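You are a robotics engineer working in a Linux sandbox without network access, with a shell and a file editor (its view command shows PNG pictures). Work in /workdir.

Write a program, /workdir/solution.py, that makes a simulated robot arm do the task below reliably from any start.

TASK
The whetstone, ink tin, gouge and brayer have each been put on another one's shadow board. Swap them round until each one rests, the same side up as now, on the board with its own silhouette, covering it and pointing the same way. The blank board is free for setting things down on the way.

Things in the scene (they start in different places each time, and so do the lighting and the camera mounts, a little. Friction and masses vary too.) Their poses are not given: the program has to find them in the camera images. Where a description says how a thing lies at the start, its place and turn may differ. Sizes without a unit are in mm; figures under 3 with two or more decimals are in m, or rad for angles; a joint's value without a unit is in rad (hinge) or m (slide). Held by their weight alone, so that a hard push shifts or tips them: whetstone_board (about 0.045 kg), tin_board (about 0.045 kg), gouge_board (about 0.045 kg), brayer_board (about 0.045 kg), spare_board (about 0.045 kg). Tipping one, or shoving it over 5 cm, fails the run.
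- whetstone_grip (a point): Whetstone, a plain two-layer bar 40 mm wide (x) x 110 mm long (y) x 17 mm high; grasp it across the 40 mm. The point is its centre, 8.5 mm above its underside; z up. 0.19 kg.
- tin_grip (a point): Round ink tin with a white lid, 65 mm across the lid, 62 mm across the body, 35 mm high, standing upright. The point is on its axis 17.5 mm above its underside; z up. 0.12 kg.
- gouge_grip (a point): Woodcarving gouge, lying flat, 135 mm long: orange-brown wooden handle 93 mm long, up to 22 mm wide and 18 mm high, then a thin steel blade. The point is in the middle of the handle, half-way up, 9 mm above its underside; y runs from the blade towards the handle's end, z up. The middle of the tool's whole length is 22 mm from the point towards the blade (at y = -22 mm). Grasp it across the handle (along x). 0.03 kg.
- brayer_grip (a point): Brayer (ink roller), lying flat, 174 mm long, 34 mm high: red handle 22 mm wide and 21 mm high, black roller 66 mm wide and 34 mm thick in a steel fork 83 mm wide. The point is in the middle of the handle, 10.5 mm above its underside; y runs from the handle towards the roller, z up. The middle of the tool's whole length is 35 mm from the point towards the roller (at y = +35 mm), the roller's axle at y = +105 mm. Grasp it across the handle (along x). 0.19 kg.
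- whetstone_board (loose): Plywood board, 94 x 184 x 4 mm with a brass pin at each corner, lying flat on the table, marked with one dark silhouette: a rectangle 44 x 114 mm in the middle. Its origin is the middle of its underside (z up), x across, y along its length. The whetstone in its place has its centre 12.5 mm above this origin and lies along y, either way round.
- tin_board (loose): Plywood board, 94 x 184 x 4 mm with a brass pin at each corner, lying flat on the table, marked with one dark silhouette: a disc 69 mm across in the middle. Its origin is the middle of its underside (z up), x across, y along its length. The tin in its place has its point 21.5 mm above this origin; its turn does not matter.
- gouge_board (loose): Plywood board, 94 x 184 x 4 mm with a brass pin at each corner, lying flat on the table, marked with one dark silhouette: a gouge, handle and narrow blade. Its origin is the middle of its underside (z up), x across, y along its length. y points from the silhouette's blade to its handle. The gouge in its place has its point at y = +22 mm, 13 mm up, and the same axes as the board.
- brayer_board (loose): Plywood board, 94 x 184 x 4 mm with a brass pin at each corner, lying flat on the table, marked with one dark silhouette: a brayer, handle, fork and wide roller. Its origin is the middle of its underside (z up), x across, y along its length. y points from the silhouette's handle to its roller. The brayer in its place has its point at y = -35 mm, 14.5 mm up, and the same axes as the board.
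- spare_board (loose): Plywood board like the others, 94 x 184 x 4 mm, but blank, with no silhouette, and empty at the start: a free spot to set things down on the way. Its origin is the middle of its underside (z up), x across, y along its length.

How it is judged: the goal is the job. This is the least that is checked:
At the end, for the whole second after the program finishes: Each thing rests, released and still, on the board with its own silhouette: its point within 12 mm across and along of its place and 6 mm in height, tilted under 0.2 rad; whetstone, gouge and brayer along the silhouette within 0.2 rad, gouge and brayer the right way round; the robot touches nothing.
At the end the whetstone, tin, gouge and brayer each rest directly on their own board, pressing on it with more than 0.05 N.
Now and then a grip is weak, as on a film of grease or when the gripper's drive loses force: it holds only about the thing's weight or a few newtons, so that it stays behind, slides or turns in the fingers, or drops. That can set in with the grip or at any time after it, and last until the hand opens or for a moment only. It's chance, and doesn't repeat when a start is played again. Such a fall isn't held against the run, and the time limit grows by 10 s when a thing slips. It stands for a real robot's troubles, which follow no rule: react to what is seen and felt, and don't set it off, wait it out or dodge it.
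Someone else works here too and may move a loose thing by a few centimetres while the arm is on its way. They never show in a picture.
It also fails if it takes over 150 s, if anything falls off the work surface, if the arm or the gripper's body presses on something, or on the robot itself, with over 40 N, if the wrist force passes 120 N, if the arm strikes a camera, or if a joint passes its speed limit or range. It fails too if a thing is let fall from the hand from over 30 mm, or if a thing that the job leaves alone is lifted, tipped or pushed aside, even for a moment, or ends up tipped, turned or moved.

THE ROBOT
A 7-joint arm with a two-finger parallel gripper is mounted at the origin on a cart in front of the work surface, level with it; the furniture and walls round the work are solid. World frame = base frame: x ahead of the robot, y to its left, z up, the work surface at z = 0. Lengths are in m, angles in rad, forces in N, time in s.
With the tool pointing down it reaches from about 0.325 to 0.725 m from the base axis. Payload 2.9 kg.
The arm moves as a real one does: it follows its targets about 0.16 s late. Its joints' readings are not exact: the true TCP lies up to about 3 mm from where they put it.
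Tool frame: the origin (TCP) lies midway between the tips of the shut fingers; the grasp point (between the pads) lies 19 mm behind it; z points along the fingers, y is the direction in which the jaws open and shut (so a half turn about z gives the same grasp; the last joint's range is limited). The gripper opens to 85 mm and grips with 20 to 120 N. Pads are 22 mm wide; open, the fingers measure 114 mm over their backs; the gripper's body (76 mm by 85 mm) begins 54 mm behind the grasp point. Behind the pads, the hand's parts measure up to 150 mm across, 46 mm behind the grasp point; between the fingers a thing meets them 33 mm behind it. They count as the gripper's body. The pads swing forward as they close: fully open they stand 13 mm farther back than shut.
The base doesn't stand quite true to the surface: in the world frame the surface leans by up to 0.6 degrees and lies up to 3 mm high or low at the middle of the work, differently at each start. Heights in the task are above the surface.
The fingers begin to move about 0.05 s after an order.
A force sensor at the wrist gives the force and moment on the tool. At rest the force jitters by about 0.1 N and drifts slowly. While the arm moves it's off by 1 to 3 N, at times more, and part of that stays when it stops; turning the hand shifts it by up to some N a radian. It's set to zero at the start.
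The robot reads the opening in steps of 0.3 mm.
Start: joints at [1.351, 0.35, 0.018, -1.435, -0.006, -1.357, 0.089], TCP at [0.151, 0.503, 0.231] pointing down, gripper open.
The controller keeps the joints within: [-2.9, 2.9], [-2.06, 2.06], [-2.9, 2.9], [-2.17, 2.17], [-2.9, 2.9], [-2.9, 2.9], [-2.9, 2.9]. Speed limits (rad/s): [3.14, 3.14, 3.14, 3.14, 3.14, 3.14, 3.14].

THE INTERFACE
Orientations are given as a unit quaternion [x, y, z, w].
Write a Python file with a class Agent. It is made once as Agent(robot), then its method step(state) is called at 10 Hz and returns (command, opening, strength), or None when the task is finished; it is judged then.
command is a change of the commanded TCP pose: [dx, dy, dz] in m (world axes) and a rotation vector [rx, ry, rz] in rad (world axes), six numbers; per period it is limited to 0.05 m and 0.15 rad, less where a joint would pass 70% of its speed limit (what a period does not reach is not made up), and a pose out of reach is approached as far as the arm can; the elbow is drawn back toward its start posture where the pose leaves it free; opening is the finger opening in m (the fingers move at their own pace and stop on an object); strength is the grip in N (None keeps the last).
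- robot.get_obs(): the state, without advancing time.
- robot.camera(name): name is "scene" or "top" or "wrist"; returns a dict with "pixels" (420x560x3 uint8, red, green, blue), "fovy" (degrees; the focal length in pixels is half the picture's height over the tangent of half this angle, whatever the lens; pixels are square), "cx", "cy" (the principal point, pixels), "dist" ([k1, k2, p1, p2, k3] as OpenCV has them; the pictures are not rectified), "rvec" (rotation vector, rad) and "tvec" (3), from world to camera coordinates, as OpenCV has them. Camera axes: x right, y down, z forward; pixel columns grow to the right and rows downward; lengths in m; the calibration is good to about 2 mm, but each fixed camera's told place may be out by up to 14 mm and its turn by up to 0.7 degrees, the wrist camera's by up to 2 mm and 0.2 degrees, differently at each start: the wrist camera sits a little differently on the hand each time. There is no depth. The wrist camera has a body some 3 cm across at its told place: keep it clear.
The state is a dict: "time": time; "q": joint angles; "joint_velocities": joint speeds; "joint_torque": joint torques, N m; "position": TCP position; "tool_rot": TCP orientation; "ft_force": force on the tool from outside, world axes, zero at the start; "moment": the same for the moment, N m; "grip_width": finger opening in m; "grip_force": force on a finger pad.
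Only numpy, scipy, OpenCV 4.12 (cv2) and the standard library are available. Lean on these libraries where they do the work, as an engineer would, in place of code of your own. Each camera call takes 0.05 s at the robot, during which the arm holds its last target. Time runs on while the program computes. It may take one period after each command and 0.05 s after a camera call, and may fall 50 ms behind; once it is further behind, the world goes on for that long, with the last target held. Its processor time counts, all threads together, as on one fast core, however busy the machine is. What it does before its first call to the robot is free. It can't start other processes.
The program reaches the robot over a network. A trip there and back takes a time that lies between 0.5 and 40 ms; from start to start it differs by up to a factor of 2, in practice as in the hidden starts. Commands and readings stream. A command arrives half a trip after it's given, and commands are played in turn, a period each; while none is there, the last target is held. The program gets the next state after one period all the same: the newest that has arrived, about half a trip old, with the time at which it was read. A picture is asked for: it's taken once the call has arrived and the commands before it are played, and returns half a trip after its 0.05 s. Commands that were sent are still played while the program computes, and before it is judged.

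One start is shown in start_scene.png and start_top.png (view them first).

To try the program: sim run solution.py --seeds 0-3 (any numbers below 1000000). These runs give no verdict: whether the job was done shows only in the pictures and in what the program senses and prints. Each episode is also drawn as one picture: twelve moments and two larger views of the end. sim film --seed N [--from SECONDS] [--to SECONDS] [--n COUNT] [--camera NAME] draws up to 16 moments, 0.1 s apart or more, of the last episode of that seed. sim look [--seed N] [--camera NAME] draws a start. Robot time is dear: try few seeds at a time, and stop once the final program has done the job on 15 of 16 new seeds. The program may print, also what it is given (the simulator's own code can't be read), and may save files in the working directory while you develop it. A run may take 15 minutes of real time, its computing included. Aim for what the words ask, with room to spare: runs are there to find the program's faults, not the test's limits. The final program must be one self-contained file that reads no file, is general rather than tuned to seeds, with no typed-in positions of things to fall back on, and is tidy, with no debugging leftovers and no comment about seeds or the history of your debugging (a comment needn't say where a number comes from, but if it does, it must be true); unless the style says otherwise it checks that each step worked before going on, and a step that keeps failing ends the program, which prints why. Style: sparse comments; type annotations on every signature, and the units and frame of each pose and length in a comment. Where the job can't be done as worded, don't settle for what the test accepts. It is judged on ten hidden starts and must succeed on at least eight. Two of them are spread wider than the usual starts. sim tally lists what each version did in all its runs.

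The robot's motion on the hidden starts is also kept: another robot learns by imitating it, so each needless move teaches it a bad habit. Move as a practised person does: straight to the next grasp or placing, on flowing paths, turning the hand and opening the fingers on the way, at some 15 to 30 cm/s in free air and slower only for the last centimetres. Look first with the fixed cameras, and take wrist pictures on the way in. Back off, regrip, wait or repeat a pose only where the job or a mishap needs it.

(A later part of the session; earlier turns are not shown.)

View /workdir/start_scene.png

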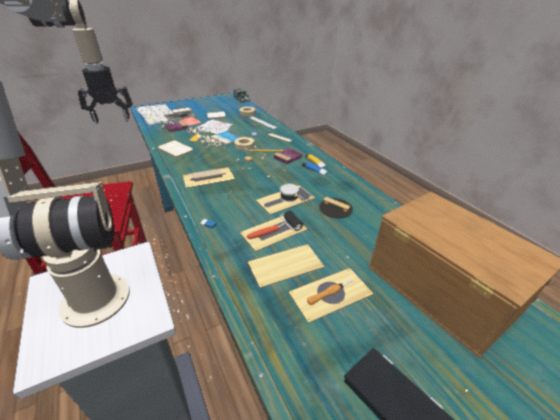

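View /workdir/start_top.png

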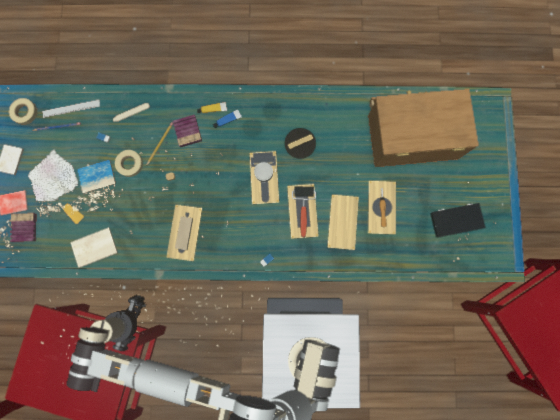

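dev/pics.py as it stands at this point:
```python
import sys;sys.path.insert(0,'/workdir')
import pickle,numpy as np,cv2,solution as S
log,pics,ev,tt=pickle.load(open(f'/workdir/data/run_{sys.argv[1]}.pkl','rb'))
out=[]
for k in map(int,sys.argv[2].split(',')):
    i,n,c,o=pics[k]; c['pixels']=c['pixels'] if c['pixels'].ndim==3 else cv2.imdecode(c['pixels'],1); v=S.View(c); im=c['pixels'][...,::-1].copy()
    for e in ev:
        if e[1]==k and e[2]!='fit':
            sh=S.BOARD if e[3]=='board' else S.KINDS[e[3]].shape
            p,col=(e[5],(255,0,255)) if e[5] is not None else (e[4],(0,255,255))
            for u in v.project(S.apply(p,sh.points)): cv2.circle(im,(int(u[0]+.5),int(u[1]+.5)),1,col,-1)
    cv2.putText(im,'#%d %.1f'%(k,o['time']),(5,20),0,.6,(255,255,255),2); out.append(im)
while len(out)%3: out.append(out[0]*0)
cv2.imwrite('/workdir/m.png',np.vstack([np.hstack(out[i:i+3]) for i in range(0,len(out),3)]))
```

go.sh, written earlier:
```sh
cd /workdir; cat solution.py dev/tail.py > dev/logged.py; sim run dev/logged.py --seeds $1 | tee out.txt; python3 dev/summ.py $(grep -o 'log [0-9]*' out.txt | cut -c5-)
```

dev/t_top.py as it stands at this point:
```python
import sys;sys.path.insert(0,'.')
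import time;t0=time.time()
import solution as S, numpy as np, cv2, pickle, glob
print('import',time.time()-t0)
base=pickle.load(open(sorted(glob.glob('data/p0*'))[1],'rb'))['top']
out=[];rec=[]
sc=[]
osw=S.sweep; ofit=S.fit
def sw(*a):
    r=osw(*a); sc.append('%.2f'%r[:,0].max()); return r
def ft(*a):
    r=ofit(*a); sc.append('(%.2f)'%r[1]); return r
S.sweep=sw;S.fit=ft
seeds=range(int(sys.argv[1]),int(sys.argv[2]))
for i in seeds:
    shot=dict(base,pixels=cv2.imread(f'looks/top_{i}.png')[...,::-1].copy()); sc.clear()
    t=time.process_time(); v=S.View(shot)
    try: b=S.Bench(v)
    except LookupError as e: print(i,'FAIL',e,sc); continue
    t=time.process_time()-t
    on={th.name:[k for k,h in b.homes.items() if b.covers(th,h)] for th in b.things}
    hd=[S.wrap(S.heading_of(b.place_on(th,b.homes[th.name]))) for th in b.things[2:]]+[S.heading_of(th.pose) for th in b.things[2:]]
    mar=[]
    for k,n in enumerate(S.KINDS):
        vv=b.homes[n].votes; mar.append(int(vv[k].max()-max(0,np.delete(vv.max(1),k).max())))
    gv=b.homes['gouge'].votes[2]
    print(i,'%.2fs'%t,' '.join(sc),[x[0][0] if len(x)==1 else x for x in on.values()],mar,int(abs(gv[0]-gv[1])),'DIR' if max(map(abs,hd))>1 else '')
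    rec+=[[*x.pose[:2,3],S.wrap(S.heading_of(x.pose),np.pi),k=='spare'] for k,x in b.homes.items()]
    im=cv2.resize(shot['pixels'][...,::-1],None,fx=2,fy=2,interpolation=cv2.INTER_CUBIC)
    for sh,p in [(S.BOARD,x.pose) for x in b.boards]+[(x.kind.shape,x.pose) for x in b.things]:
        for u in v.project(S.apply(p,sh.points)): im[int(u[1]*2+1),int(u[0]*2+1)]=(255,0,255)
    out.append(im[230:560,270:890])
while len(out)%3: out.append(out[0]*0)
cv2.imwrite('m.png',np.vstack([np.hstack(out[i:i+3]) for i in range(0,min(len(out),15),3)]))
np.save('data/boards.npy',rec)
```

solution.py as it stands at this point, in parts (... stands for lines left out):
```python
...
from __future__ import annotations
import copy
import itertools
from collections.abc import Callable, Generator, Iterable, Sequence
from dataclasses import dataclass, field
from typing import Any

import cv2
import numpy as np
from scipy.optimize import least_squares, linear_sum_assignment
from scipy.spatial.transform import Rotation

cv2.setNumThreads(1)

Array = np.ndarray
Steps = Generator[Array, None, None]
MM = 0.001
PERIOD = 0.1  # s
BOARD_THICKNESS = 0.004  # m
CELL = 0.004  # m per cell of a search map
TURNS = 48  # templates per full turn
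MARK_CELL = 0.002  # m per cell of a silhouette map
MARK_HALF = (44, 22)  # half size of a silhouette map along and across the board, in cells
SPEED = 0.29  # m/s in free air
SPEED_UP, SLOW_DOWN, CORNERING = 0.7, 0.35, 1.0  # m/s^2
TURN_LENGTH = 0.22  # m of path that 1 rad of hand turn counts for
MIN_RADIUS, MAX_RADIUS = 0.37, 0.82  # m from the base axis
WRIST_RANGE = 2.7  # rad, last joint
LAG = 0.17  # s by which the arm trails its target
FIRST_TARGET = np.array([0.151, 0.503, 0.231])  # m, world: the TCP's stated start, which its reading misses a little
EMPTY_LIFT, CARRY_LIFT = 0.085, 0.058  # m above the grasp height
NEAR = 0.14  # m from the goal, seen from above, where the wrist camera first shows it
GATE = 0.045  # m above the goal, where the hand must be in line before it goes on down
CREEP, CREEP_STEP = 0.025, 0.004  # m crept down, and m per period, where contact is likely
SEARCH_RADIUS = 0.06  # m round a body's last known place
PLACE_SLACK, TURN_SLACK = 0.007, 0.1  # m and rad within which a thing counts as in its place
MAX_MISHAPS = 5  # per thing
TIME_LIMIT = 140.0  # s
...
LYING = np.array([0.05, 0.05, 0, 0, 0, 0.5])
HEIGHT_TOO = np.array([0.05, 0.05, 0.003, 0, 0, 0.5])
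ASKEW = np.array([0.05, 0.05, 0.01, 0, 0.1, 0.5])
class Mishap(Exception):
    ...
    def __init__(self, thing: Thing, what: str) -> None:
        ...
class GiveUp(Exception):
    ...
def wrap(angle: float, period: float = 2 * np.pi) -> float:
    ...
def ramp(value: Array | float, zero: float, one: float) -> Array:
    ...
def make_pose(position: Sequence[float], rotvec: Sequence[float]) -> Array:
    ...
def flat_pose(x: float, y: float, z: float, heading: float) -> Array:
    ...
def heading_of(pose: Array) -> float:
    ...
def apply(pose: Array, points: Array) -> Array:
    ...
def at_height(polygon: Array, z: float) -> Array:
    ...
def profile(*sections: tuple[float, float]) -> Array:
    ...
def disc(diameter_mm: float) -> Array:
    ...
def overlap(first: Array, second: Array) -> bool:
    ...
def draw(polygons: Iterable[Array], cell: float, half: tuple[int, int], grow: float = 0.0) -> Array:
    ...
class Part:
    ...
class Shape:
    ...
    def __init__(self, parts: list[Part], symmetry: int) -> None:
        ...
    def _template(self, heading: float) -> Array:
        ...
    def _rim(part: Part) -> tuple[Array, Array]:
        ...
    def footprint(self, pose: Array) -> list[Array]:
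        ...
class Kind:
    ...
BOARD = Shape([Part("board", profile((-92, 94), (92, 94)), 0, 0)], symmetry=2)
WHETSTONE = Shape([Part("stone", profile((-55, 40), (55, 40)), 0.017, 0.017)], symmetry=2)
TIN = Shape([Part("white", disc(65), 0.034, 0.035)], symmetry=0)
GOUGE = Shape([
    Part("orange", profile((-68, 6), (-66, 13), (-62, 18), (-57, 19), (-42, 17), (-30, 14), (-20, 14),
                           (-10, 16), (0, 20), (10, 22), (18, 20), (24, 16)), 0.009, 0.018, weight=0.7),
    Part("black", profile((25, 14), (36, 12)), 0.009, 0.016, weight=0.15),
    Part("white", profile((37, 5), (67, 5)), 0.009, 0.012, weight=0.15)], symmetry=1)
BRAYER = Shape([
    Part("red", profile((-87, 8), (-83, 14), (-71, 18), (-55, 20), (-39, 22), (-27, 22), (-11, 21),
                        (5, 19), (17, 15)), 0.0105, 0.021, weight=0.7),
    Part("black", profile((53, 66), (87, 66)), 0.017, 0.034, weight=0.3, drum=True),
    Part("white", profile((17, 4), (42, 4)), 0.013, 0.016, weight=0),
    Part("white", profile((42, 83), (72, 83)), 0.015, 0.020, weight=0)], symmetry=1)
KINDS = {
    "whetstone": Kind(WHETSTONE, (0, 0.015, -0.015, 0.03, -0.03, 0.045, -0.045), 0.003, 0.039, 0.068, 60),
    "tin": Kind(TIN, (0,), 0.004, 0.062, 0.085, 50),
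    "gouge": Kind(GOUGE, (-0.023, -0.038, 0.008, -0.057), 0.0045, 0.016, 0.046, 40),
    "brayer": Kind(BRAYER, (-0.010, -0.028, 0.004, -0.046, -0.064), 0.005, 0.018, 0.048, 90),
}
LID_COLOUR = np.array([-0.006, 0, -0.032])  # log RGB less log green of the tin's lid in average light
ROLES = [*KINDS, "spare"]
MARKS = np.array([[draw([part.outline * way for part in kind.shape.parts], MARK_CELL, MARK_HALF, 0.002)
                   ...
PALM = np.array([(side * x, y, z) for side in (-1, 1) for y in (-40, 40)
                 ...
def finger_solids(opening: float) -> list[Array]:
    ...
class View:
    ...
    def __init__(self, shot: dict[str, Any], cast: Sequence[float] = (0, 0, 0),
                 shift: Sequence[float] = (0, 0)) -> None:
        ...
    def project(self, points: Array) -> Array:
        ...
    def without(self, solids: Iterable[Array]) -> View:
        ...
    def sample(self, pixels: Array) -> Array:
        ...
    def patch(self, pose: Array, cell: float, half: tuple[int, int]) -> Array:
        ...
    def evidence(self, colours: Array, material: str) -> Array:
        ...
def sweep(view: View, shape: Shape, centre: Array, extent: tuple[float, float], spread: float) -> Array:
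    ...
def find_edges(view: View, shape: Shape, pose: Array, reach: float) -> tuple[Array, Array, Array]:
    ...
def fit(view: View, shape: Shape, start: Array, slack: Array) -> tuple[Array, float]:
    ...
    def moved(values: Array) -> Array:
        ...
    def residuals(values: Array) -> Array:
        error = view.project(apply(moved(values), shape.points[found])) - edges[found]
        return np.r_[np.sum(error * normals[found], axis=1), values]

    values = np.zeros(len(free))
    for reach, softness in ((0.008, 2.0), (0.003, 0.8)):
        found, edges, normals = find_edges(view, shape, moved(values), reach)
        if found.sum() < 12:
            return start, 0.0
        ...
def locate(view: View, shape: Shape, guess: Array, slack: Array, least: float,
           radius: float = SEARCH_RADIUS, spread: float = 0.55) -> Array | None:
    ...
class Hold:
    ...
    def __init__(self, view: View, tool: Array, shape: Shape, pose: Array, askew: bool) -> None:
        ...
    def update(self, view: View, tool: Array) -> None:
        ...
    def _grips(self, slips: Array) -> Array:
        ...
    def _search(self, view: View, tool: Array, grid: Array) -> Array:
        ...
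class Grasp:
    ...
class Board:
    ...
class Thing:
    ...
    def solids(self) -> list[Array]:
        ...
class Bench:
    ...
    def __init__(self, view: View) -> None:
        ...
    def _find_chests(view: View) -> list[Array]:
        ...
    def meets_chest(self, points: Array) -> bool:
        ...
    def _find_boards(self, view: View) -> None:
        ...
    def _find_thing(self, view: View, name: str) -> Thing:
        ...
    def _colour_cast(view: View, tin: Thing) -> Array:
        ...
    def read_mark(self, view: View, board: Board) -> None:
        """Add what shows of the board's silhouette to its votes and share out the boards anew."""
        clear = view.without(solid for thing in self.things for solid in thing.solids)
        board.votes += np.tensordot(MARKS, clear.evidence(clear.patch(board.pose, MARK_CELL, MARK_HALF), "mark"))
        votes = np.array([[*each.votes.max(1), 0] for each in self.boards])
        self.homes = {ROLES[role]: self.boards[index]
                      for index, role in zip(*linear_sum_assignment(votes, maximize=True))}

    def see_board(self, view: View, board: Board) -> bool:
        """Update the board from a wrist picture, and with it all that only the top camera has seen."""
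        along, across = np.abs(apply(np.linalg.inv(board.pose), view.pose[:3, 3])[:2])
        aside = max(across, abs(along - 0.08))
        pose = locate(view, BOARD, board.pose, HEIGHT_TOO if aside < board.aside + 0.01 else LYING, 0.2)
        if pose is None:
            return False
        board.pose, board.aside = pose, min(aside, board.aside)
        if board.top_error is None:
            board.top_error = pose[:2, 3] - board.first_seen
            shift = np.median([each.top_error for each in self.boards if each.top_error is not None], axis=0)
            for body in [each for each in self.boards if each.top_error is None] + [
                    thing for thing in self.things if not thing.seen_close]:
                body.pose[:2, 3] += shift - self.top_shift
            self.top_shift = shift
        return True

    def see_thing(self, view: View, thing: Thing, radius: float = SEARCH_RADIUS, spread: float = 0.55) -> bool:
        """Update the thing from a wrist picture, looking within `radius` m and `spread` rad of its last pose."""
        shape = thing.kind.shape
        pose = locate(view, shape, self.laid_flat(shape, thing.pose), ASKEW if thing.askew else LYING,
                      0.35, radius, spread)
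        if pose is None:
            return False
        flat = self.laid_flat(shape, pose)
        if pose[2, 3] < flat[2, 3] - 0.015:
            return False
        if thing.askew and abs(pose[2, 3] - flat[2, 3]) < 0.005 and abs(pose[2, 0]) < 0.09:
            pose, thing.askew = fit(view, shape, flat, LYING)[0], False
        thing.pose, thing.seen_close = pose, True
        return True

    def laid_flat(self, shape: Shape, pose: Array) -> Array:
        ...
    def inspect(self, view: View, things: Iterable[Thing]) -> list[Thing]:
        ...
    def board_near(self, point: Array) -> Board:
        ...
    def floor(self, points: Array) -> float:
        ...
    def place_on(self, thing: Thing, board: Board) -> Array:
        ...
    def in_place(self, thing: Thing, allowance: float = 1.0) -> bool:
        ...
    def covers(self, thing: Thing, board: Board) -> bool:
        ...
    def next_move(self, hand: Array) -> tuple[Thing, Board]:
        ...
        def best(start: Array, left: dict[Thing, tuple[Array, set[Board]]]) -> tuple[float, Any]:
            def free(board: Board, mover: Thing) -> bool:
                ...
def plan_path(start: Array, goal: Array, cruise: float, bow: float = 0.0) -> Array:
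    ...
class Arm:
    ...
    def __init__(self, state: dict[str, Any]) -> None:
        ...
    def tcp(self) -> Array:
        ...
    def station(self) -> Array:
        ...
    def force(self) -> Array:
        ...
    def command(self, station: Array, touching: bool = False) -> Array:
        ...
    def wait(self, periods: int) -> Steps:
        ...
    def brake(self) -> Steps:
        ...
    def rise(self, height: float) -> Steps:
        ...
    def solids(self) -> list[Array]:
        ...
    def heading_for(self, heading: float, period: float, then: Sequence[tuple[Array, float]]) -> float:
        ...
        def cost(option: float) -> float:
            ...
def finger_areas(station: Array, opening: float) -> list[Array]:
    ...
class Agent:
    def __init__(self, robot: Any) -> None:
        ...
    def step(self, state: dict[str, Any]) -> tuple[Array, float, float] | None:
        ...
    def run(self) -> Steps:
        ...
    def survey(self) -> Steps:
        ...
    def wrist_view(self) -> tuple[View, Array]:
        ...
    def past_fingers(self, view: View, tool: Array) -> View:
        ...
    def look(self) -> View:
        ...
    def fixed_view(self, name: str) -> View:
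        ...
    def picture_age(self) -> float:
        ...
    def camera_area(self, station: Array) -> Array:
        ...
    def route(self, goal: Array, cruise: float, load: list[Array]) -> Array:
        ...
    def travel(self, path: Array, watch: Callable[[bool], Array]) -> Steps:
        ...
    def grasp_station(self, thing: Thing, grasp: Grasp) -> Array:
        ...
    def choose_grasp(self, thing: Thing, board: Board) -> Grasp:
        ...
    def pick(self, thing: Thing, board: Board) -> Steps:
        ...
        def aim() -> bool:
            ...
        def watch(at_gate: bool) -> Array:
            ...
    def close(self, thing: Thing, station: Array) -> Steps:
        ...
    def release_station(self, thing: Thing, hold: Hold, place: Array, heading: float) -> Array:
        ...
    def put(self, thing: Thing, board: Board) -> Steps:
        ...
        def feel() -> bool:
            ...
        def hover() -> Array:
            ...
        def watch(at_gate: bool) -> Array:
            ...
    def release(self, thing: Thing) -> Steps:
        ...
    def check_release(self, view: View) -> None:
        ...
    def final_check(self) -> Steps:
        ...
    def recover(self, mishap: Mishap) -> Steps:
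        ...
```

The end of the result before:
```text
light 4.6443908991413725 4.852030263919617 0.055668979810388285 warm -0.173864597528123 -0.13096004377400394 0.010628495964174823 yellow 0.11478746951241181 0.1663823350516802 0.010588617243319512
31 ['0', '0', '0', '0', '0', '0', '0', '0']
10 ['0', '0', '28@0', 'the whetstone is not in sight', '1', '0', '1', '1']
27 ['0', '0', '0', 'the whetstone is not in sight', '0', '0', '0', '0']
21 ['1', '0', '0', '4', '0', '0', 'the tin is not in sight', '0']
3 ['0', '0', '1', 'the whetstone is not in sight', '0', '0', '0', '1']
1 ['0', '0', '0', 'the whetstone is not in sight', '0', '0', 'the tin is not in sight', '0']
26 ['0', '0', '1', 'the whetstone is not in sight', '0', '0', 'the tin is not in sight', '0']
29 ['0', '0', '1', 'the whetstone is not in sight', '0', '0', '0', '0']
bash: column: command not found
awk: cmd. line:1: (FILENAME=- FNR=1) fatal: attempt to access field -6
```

```bash
cd /workdir && python3 dev/t_top.py 0 48 | grep -c "\['[bg]', '[bg]', '[tw]', '[tw]'\]"; python3 dev/t_top.py 0 48 | grep -E "FAIL|DIR"; python3 - <<'E'
import sys;sys.path.insert(0,'.')
import solution as S, numpy as np, cv2, pickle, glob
np.set_printoptions(precision=3,suppress=True)
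base=pickle.load(open(sorted(glob.glob('data/p0*'))[1],'rb'))['top']
R=[]
for i in range(48):
    v=S.View(dict(base,pixels=cv2.imread(f'looks/top_{i}.png')[...,::-1].copy())); b=S.Bench(v)
    r,g,bl=np.log(v.patch(b.things[0].pose@S.flat_pose(0,0,.017,0),.002,(12,6))[...,:3].mean((0,1))+4)-b.cast
    R.append([*b.cast,r-g,r-bl,len(b.chests)])
R=np.array(R);print(R.mean(0),R.std(0),R.min(0),R.max(0),sep='\n')
E
sim run solution.py --seeds 100-103
```

```text
48
[-0.001  0.     0.     0.076  0.246  1.   ]
[0.008 0.    0.009 0.003 0.008 0.   ]
[-0.02   0.    -0.02   0.067  0.229  1.   ]
[0.018 0.    0.017 0.083 0.279 1.   ]
seed 100: ran (32.12 s, 0.27 s of it while the program computed)
  peaks (forces smoothed over 0.04 s; joint_speed as a share of its limit): {'wrist_N': 18.54, 'joint_speed': 0.2}
  printed:
    done: every thing lies on its own silhouette
seed 101: ran (33.26 s, 0.19 s of it while the program computed)
  peaks (forces smoothed over 0.04 s; joint_speed as a share of its limit): {'wrist_N': 13.82, 'joint_speed': 0.26}
  printed:
    done: every thing lies on its own silhouette
seed 102: ran (33.32 s, 0.2 s of it while the program computed)
  peaks (forces smoothed over 0.04 s; joint_speed as a share of its limit): {'wrist_N': 16.62, 'joint_speed': 0.36}
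  printed:
    27.5 s: the brayer lies off its silhouette
    done: every thing lies on its own silhouette
seed 103: ran (38.96 s, 0.23 s of it while the program computed)
  peaks (forces smoothed over 0.04 s; joint_speed as a share of its limit): {'wrist_N': 16.16, 'joint_speed': 0.23}
  printed:
    done: every thing lies on its own silhouette
seed 100 drawn, picture: /workdir/pics/film_27_100.png
seed 101 drawn, picture: /workdir/pics/film_27_101.png
seed 102 drawn, picture: /workdir/pics/film_27_102.png
seed 103 drawn, picture: /workdir/pics/film_27_103.png
4 run
```

```bash
cd /workdir && cat > dev/ends.py <<'E'
import sys,glob,cv2,numpy as np,os
out=[]
for s in sys.argv[1:]:
    f=max(glob.glob(f'pics/film_*_{s}.png'),key=os.path.getmtime); im=cv2.imread(f)[675:]
    w=cv2.resize(im[:,:600],(533,400),interpolation=cv2.INTER_AREA); t=cv2.resize(im[130:330,690:1130],None,fx=2,fy=2,interpolation=cv2.INTER_CUBIC)
    r=np.hstack([w,t]); cv2.putText(r,s,(540,25),0,.8,(255,255,255),2); out.append(r)
cv2.imwrite('m.png',np.vstack(out))
E
python3 dev/ends.py 100 101 102 103; sim film --seed 102 --from 25.2 --to 31.2 --n 16 --camera wrist
```

View /workdir/m.png

```text
picture: /workdir/pics/part_1_102.png
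```

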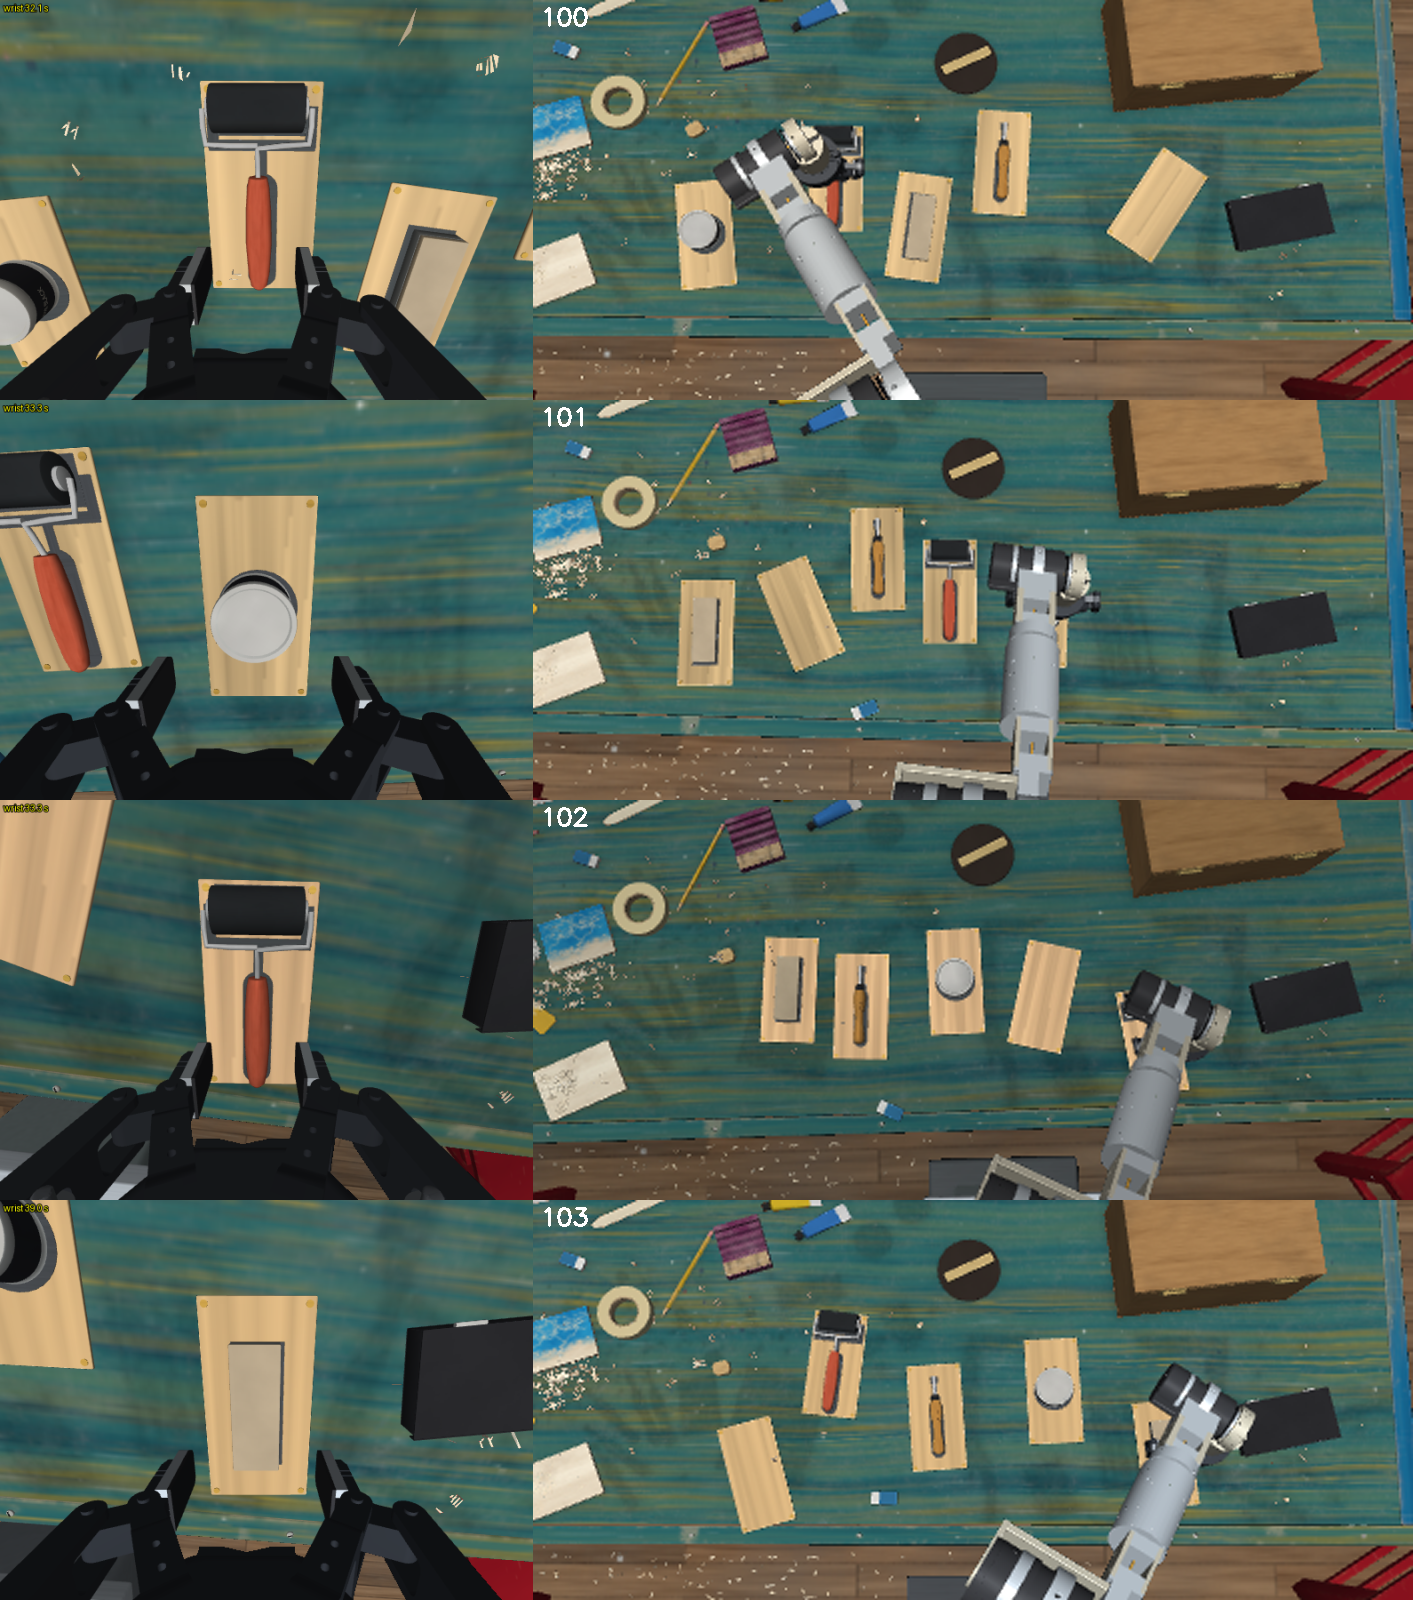

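View /workdir/pics/part_1_102.png

```bash
cd /workdir && sim film --seed 102 --from 22.6 --to 26.6 --n 16 --camera wrist
```

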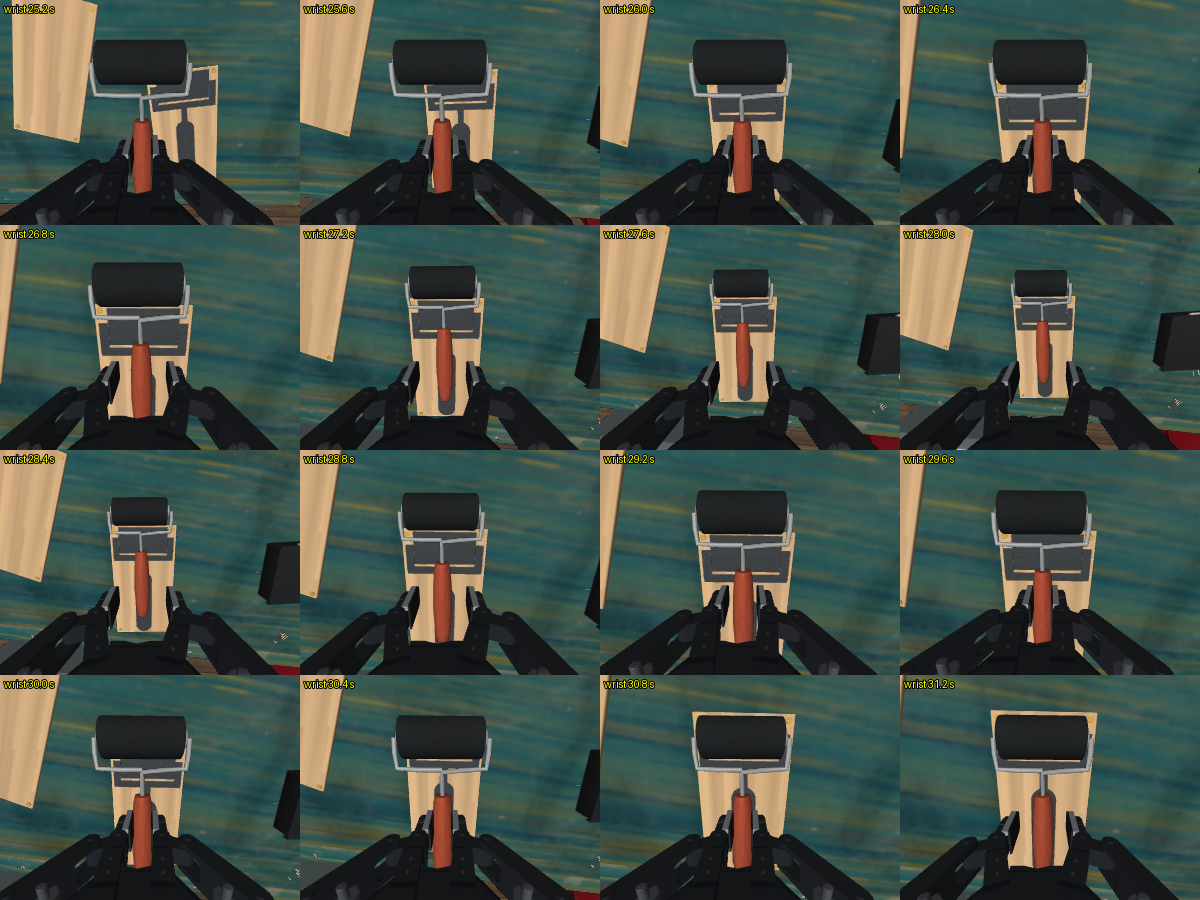

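```text
picture: /workdir/pics/part_2_102.png
```

```bash
cd /workdir && sim film --seed 102 --from 0 --to 30 --n 16 --camera top; bash dev/go.sh 102
```

View /workdir/pics/part_2_102.png

```text
picture: /workdir/pics/part_3_102.png
seed 102: ran (34.43 s, 0.39 s of it while the program computed)
  peaks (forces smoothed over 0.04 s; joint_speed as a share of its limit): {'wrist_N': 23.6, 'joint_speed': 0.37}
  printed:
    28.3 s: the brayer lies off its silhouette
    done: every thing lies on its own silhouette
    log 2755
seed 102 drawn, picture: /workdir/pics/film_28_102.png
1 run
== 2755 32.7s 55 pics; offset [ 0.9 -0.3  0.8] nominal [ 2.3 -1.0  0.2]
  4.6 #7 held91 brayer 0.37 [-8.3 -0.0 -3.2] pitch 0.12
  9.9 #16 wrist locate board NONE put
  14.6 #24 held82 gouge 0.57 [-3.4 -0.0 -2.0] pitch 0.04
  26.0 #42 wrist JUMP board 0.27 [36.4 -0.6  0.0] 0.00 hand dist 43
  28.3 #43 wrist JUMP board 0.53 [-35.2   0.0   0.3] -0.00 hand dist 25
  29.3 #46 wrist locate board NONE pick
  30.4 #48 wrist locate board NONE put
  30.8 #49 wrist locate board NONE put
  30.9 #50 wrist locate board NONE put
  placed b(-1,2,0.01) w(1,2,0.00) g(1,1,-0.00) t(1,1,0.00) b(38,2,0.01) b(0,-0,0.01) T:w(-0,4,0.00) T:t(4,-1,0.00) T:g(1,0,-0.02)
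  force [('16.4', 'pick', 23), ('16.4', 'put/release', 17), ('20.0', 'put', 17), ('3.5', 'put', 15)]
```

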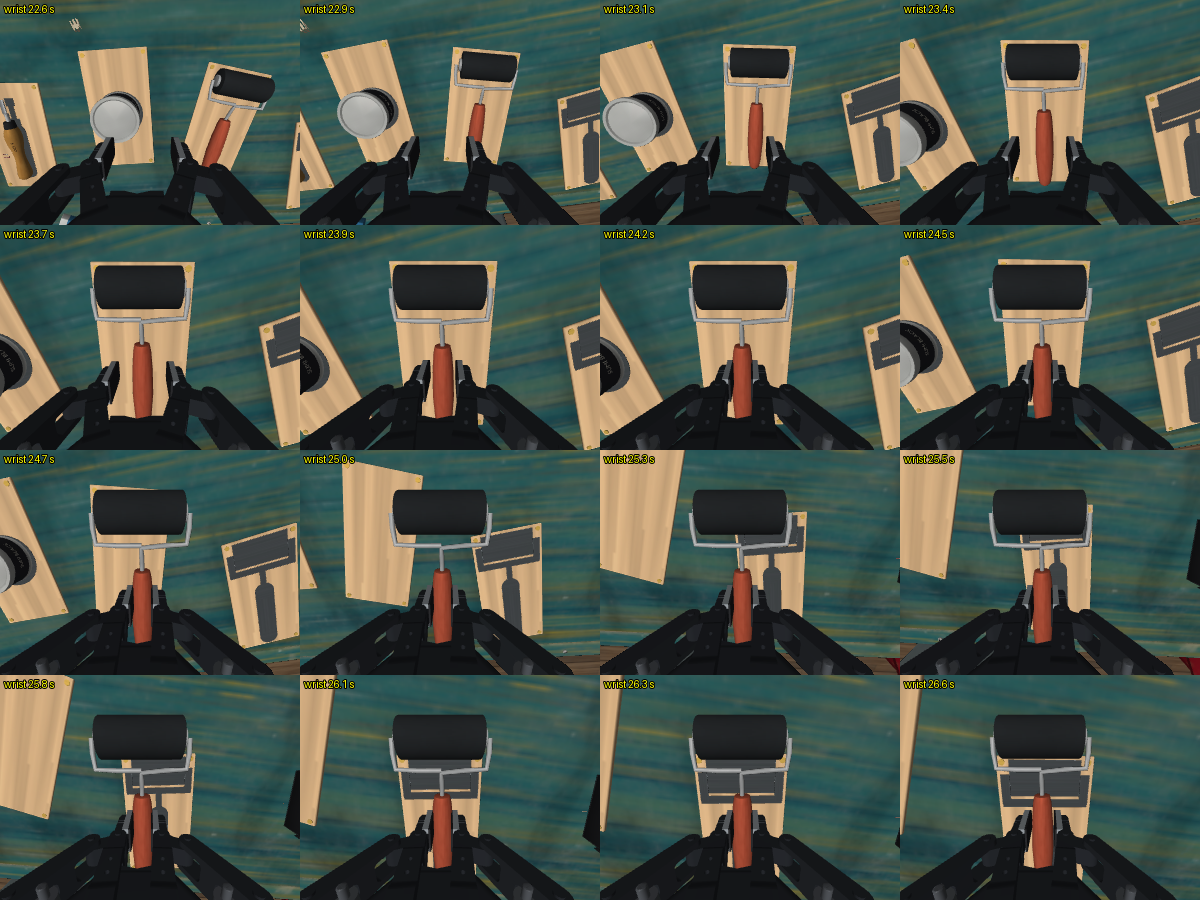

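```bash
cd /workdir && python3 dev/pics.py 2755 41,42,43,46,16,48; python3 - <<'E'
import pickle,glob,os,numpy as np
rows=[]
for f in sorted(glob.glob('data/run_*.pkl'),key=os.path.getmtime)[3:]:
    log,pics,ev,tt=pickle.load(open(f,'rb'))
    for e in ev:
        if e[2]=='fit': sh=e[5][1]
        elif e[2]=='locate' and e[5] is not None and pics[e[1]][1]=='wrist':
            d=np.linalg.inv(e[4])@e[5]; rows.append((e[3],sh,np.linalg.norm(d[:2,3])*1e3,f[-8:-4],e[1]))
B=[r for r in rows if r[0]=='board']
print(len(B),np.percentile([r[1] for r in B],[1,5,10,25,50]))
print([('%.2f'%r[1],'%.0f'%r[2],r[3],r[4]) for r in B if r[1]<.4 or r[2]>12])
E
```

View /workdir/m.png

```text
432 [0.32488889 0.45555556 0.51111111 0.6        0.73333333]
[('0.27', '3', '2276', 14), ('0.88', '16', '4699', 2), ('0.39', '1', '3233', 48), ('0.31', '2', '4161', 7), ('0.74', '19', '2981', 2), ('0.80', '15', '9536', 2), ('0.70', '36', '9536', 15), ('0.39', '1', '5122', 41), ('0.29', '2', '5122', 54), ('0.36', '0', '7676', 26), ('0.29', '4', '7676', 54), ('0.67', '25', '0615', 2), ('0.69', '19', '2755', 2), ('0.27', '36', '2755', 42), ('0.53', '35', '2755', 43)]
```

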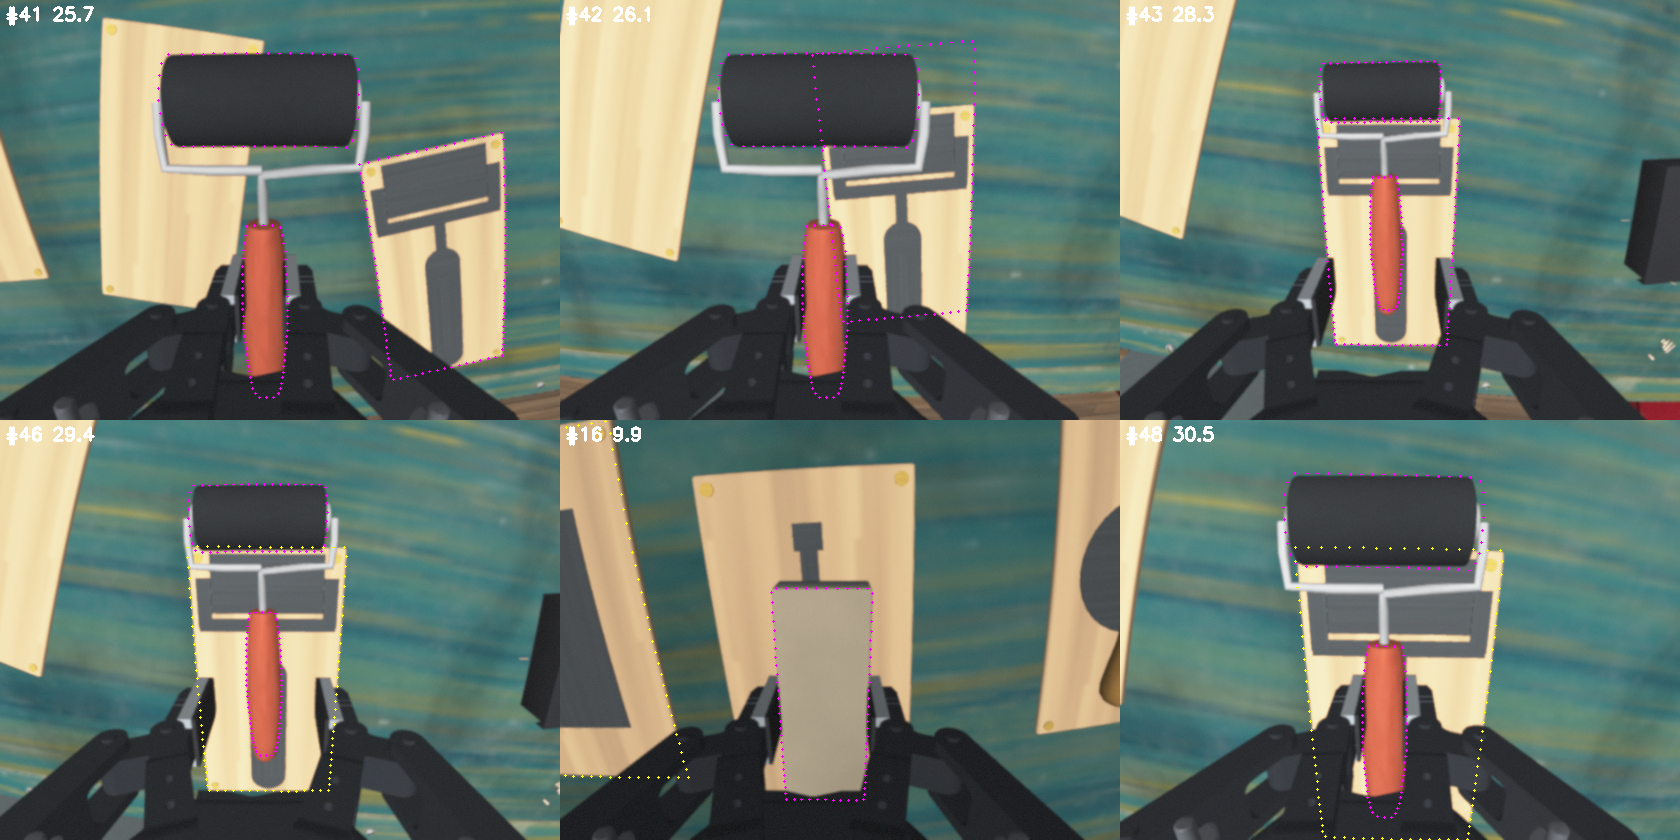

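```bash
cd /workdir && python3 - <<'E'
s=open('solution.py').read()
def rep(a,b):
    global s
    assert s.count(a)==1,(s.count(a),a)
    s=s.replace(a,b)
rep('''        if pose is None:
            return False
        board.pose, board.aside''','''        if pose is None:
            return False
        if np.linalg.norm(pose[:2, 3] - board.pose[:2, 3]) > 0.008 and fit(view, BOARD, pose, LYING)[1] < 0.4:
            return False  # too little of the outline shows to believe that the board has moved
        board.pose, board.aside''')
open('solution.py','w').write(s)
E
awk 'length>120' solution.py; python3 - <<'E'
import ast,re
src=open('/workdir/solution.py').read(); t=ast.parse(src)
for n in ast.walk(t):
    if isinstance(n,ast.FunctionDef):
        if n.returns is None or any(a.annotation is None for a in n.args.args+([n.args.vararg] if n.args.vararg else []) if a.arg!='self'): print('unannotated',n.name)
names=set(re.findall(r'^(?:def|class) (\w+)',src,re.M))|set(re.findall(r'^\s+def (\w+)',src,re.M))|set(re.findall(r'\b[A-Z][A-Z_]{2,}\b',src))|{'copy','itertools','Callable','Generator','Iterable','Sequence','field','Any','least_squares','linear_sum_assignment','Rotation'}
print([n for n in names if len(re.findall(r'\b'+n+r'\b',src))<2])
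E
sim run solution.py --seeds 104-107 && python3 dev/ends.py 104 105 106 107
```

View /workdir/m.png

```text
['INTER_LINEAR', 'MORPH_OPEN', 'INTER_AREA', 'Agent', 'RETR_EXTERNAL', 'TM_CCORR', 'CHAIN_APPROX_SIMPLE']
seed 104: ran (29.22 s, 0.19 s of it while the program computed)
  peaks (forces smoothed over 0.04 s; joint_speed as a share of its limit): {'wrist_N': 12.25, 'joint_speed': 0.26}
  printed:
    done: every thing lies on its own silhouette
seed 105: ran (32.14 s, 0.17 s of it while the program computed)
  peaks (forces smoothed over 0.04 s; joint_speed as a share of its limit): {'wrist_N': 12.89, 'joint_speed': 0.23}
  printed:
    done: every thing lies on its own silhouette
seed 106: ran (32.74 s, 0.19 s of it while the program computed)
  peaks (forces smoothed over 0.04 s; joint_speed as a share of its limit): {'wrist_N': 12.51, 'joint_speed': 0.22}
  printed:
    done: every thing lies on its own silhouette
seed 107: ran (35.46 s, 0.22 s of it while the program computed)
  peaks (forces smoothed over 0.04 s; joint_speed as a share of its limit): {'wrist_N': 13.08, 'joint_speed': 0.33}
  printed:
    14.1 s: the brayer slipped out of the fingers
    done: every thing lies on its own silhouette
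seed 104 drawn, picture: /workdir/pics/film_32_104.png
seed 105 drawn, picture: /workdir/pics/film_32_105.png
seed 106 drawn, picture: /workdir/pics/film_32_106.png
seed 107 drawn, picture: /workdir/pics/film_32_107.png
4 run
```

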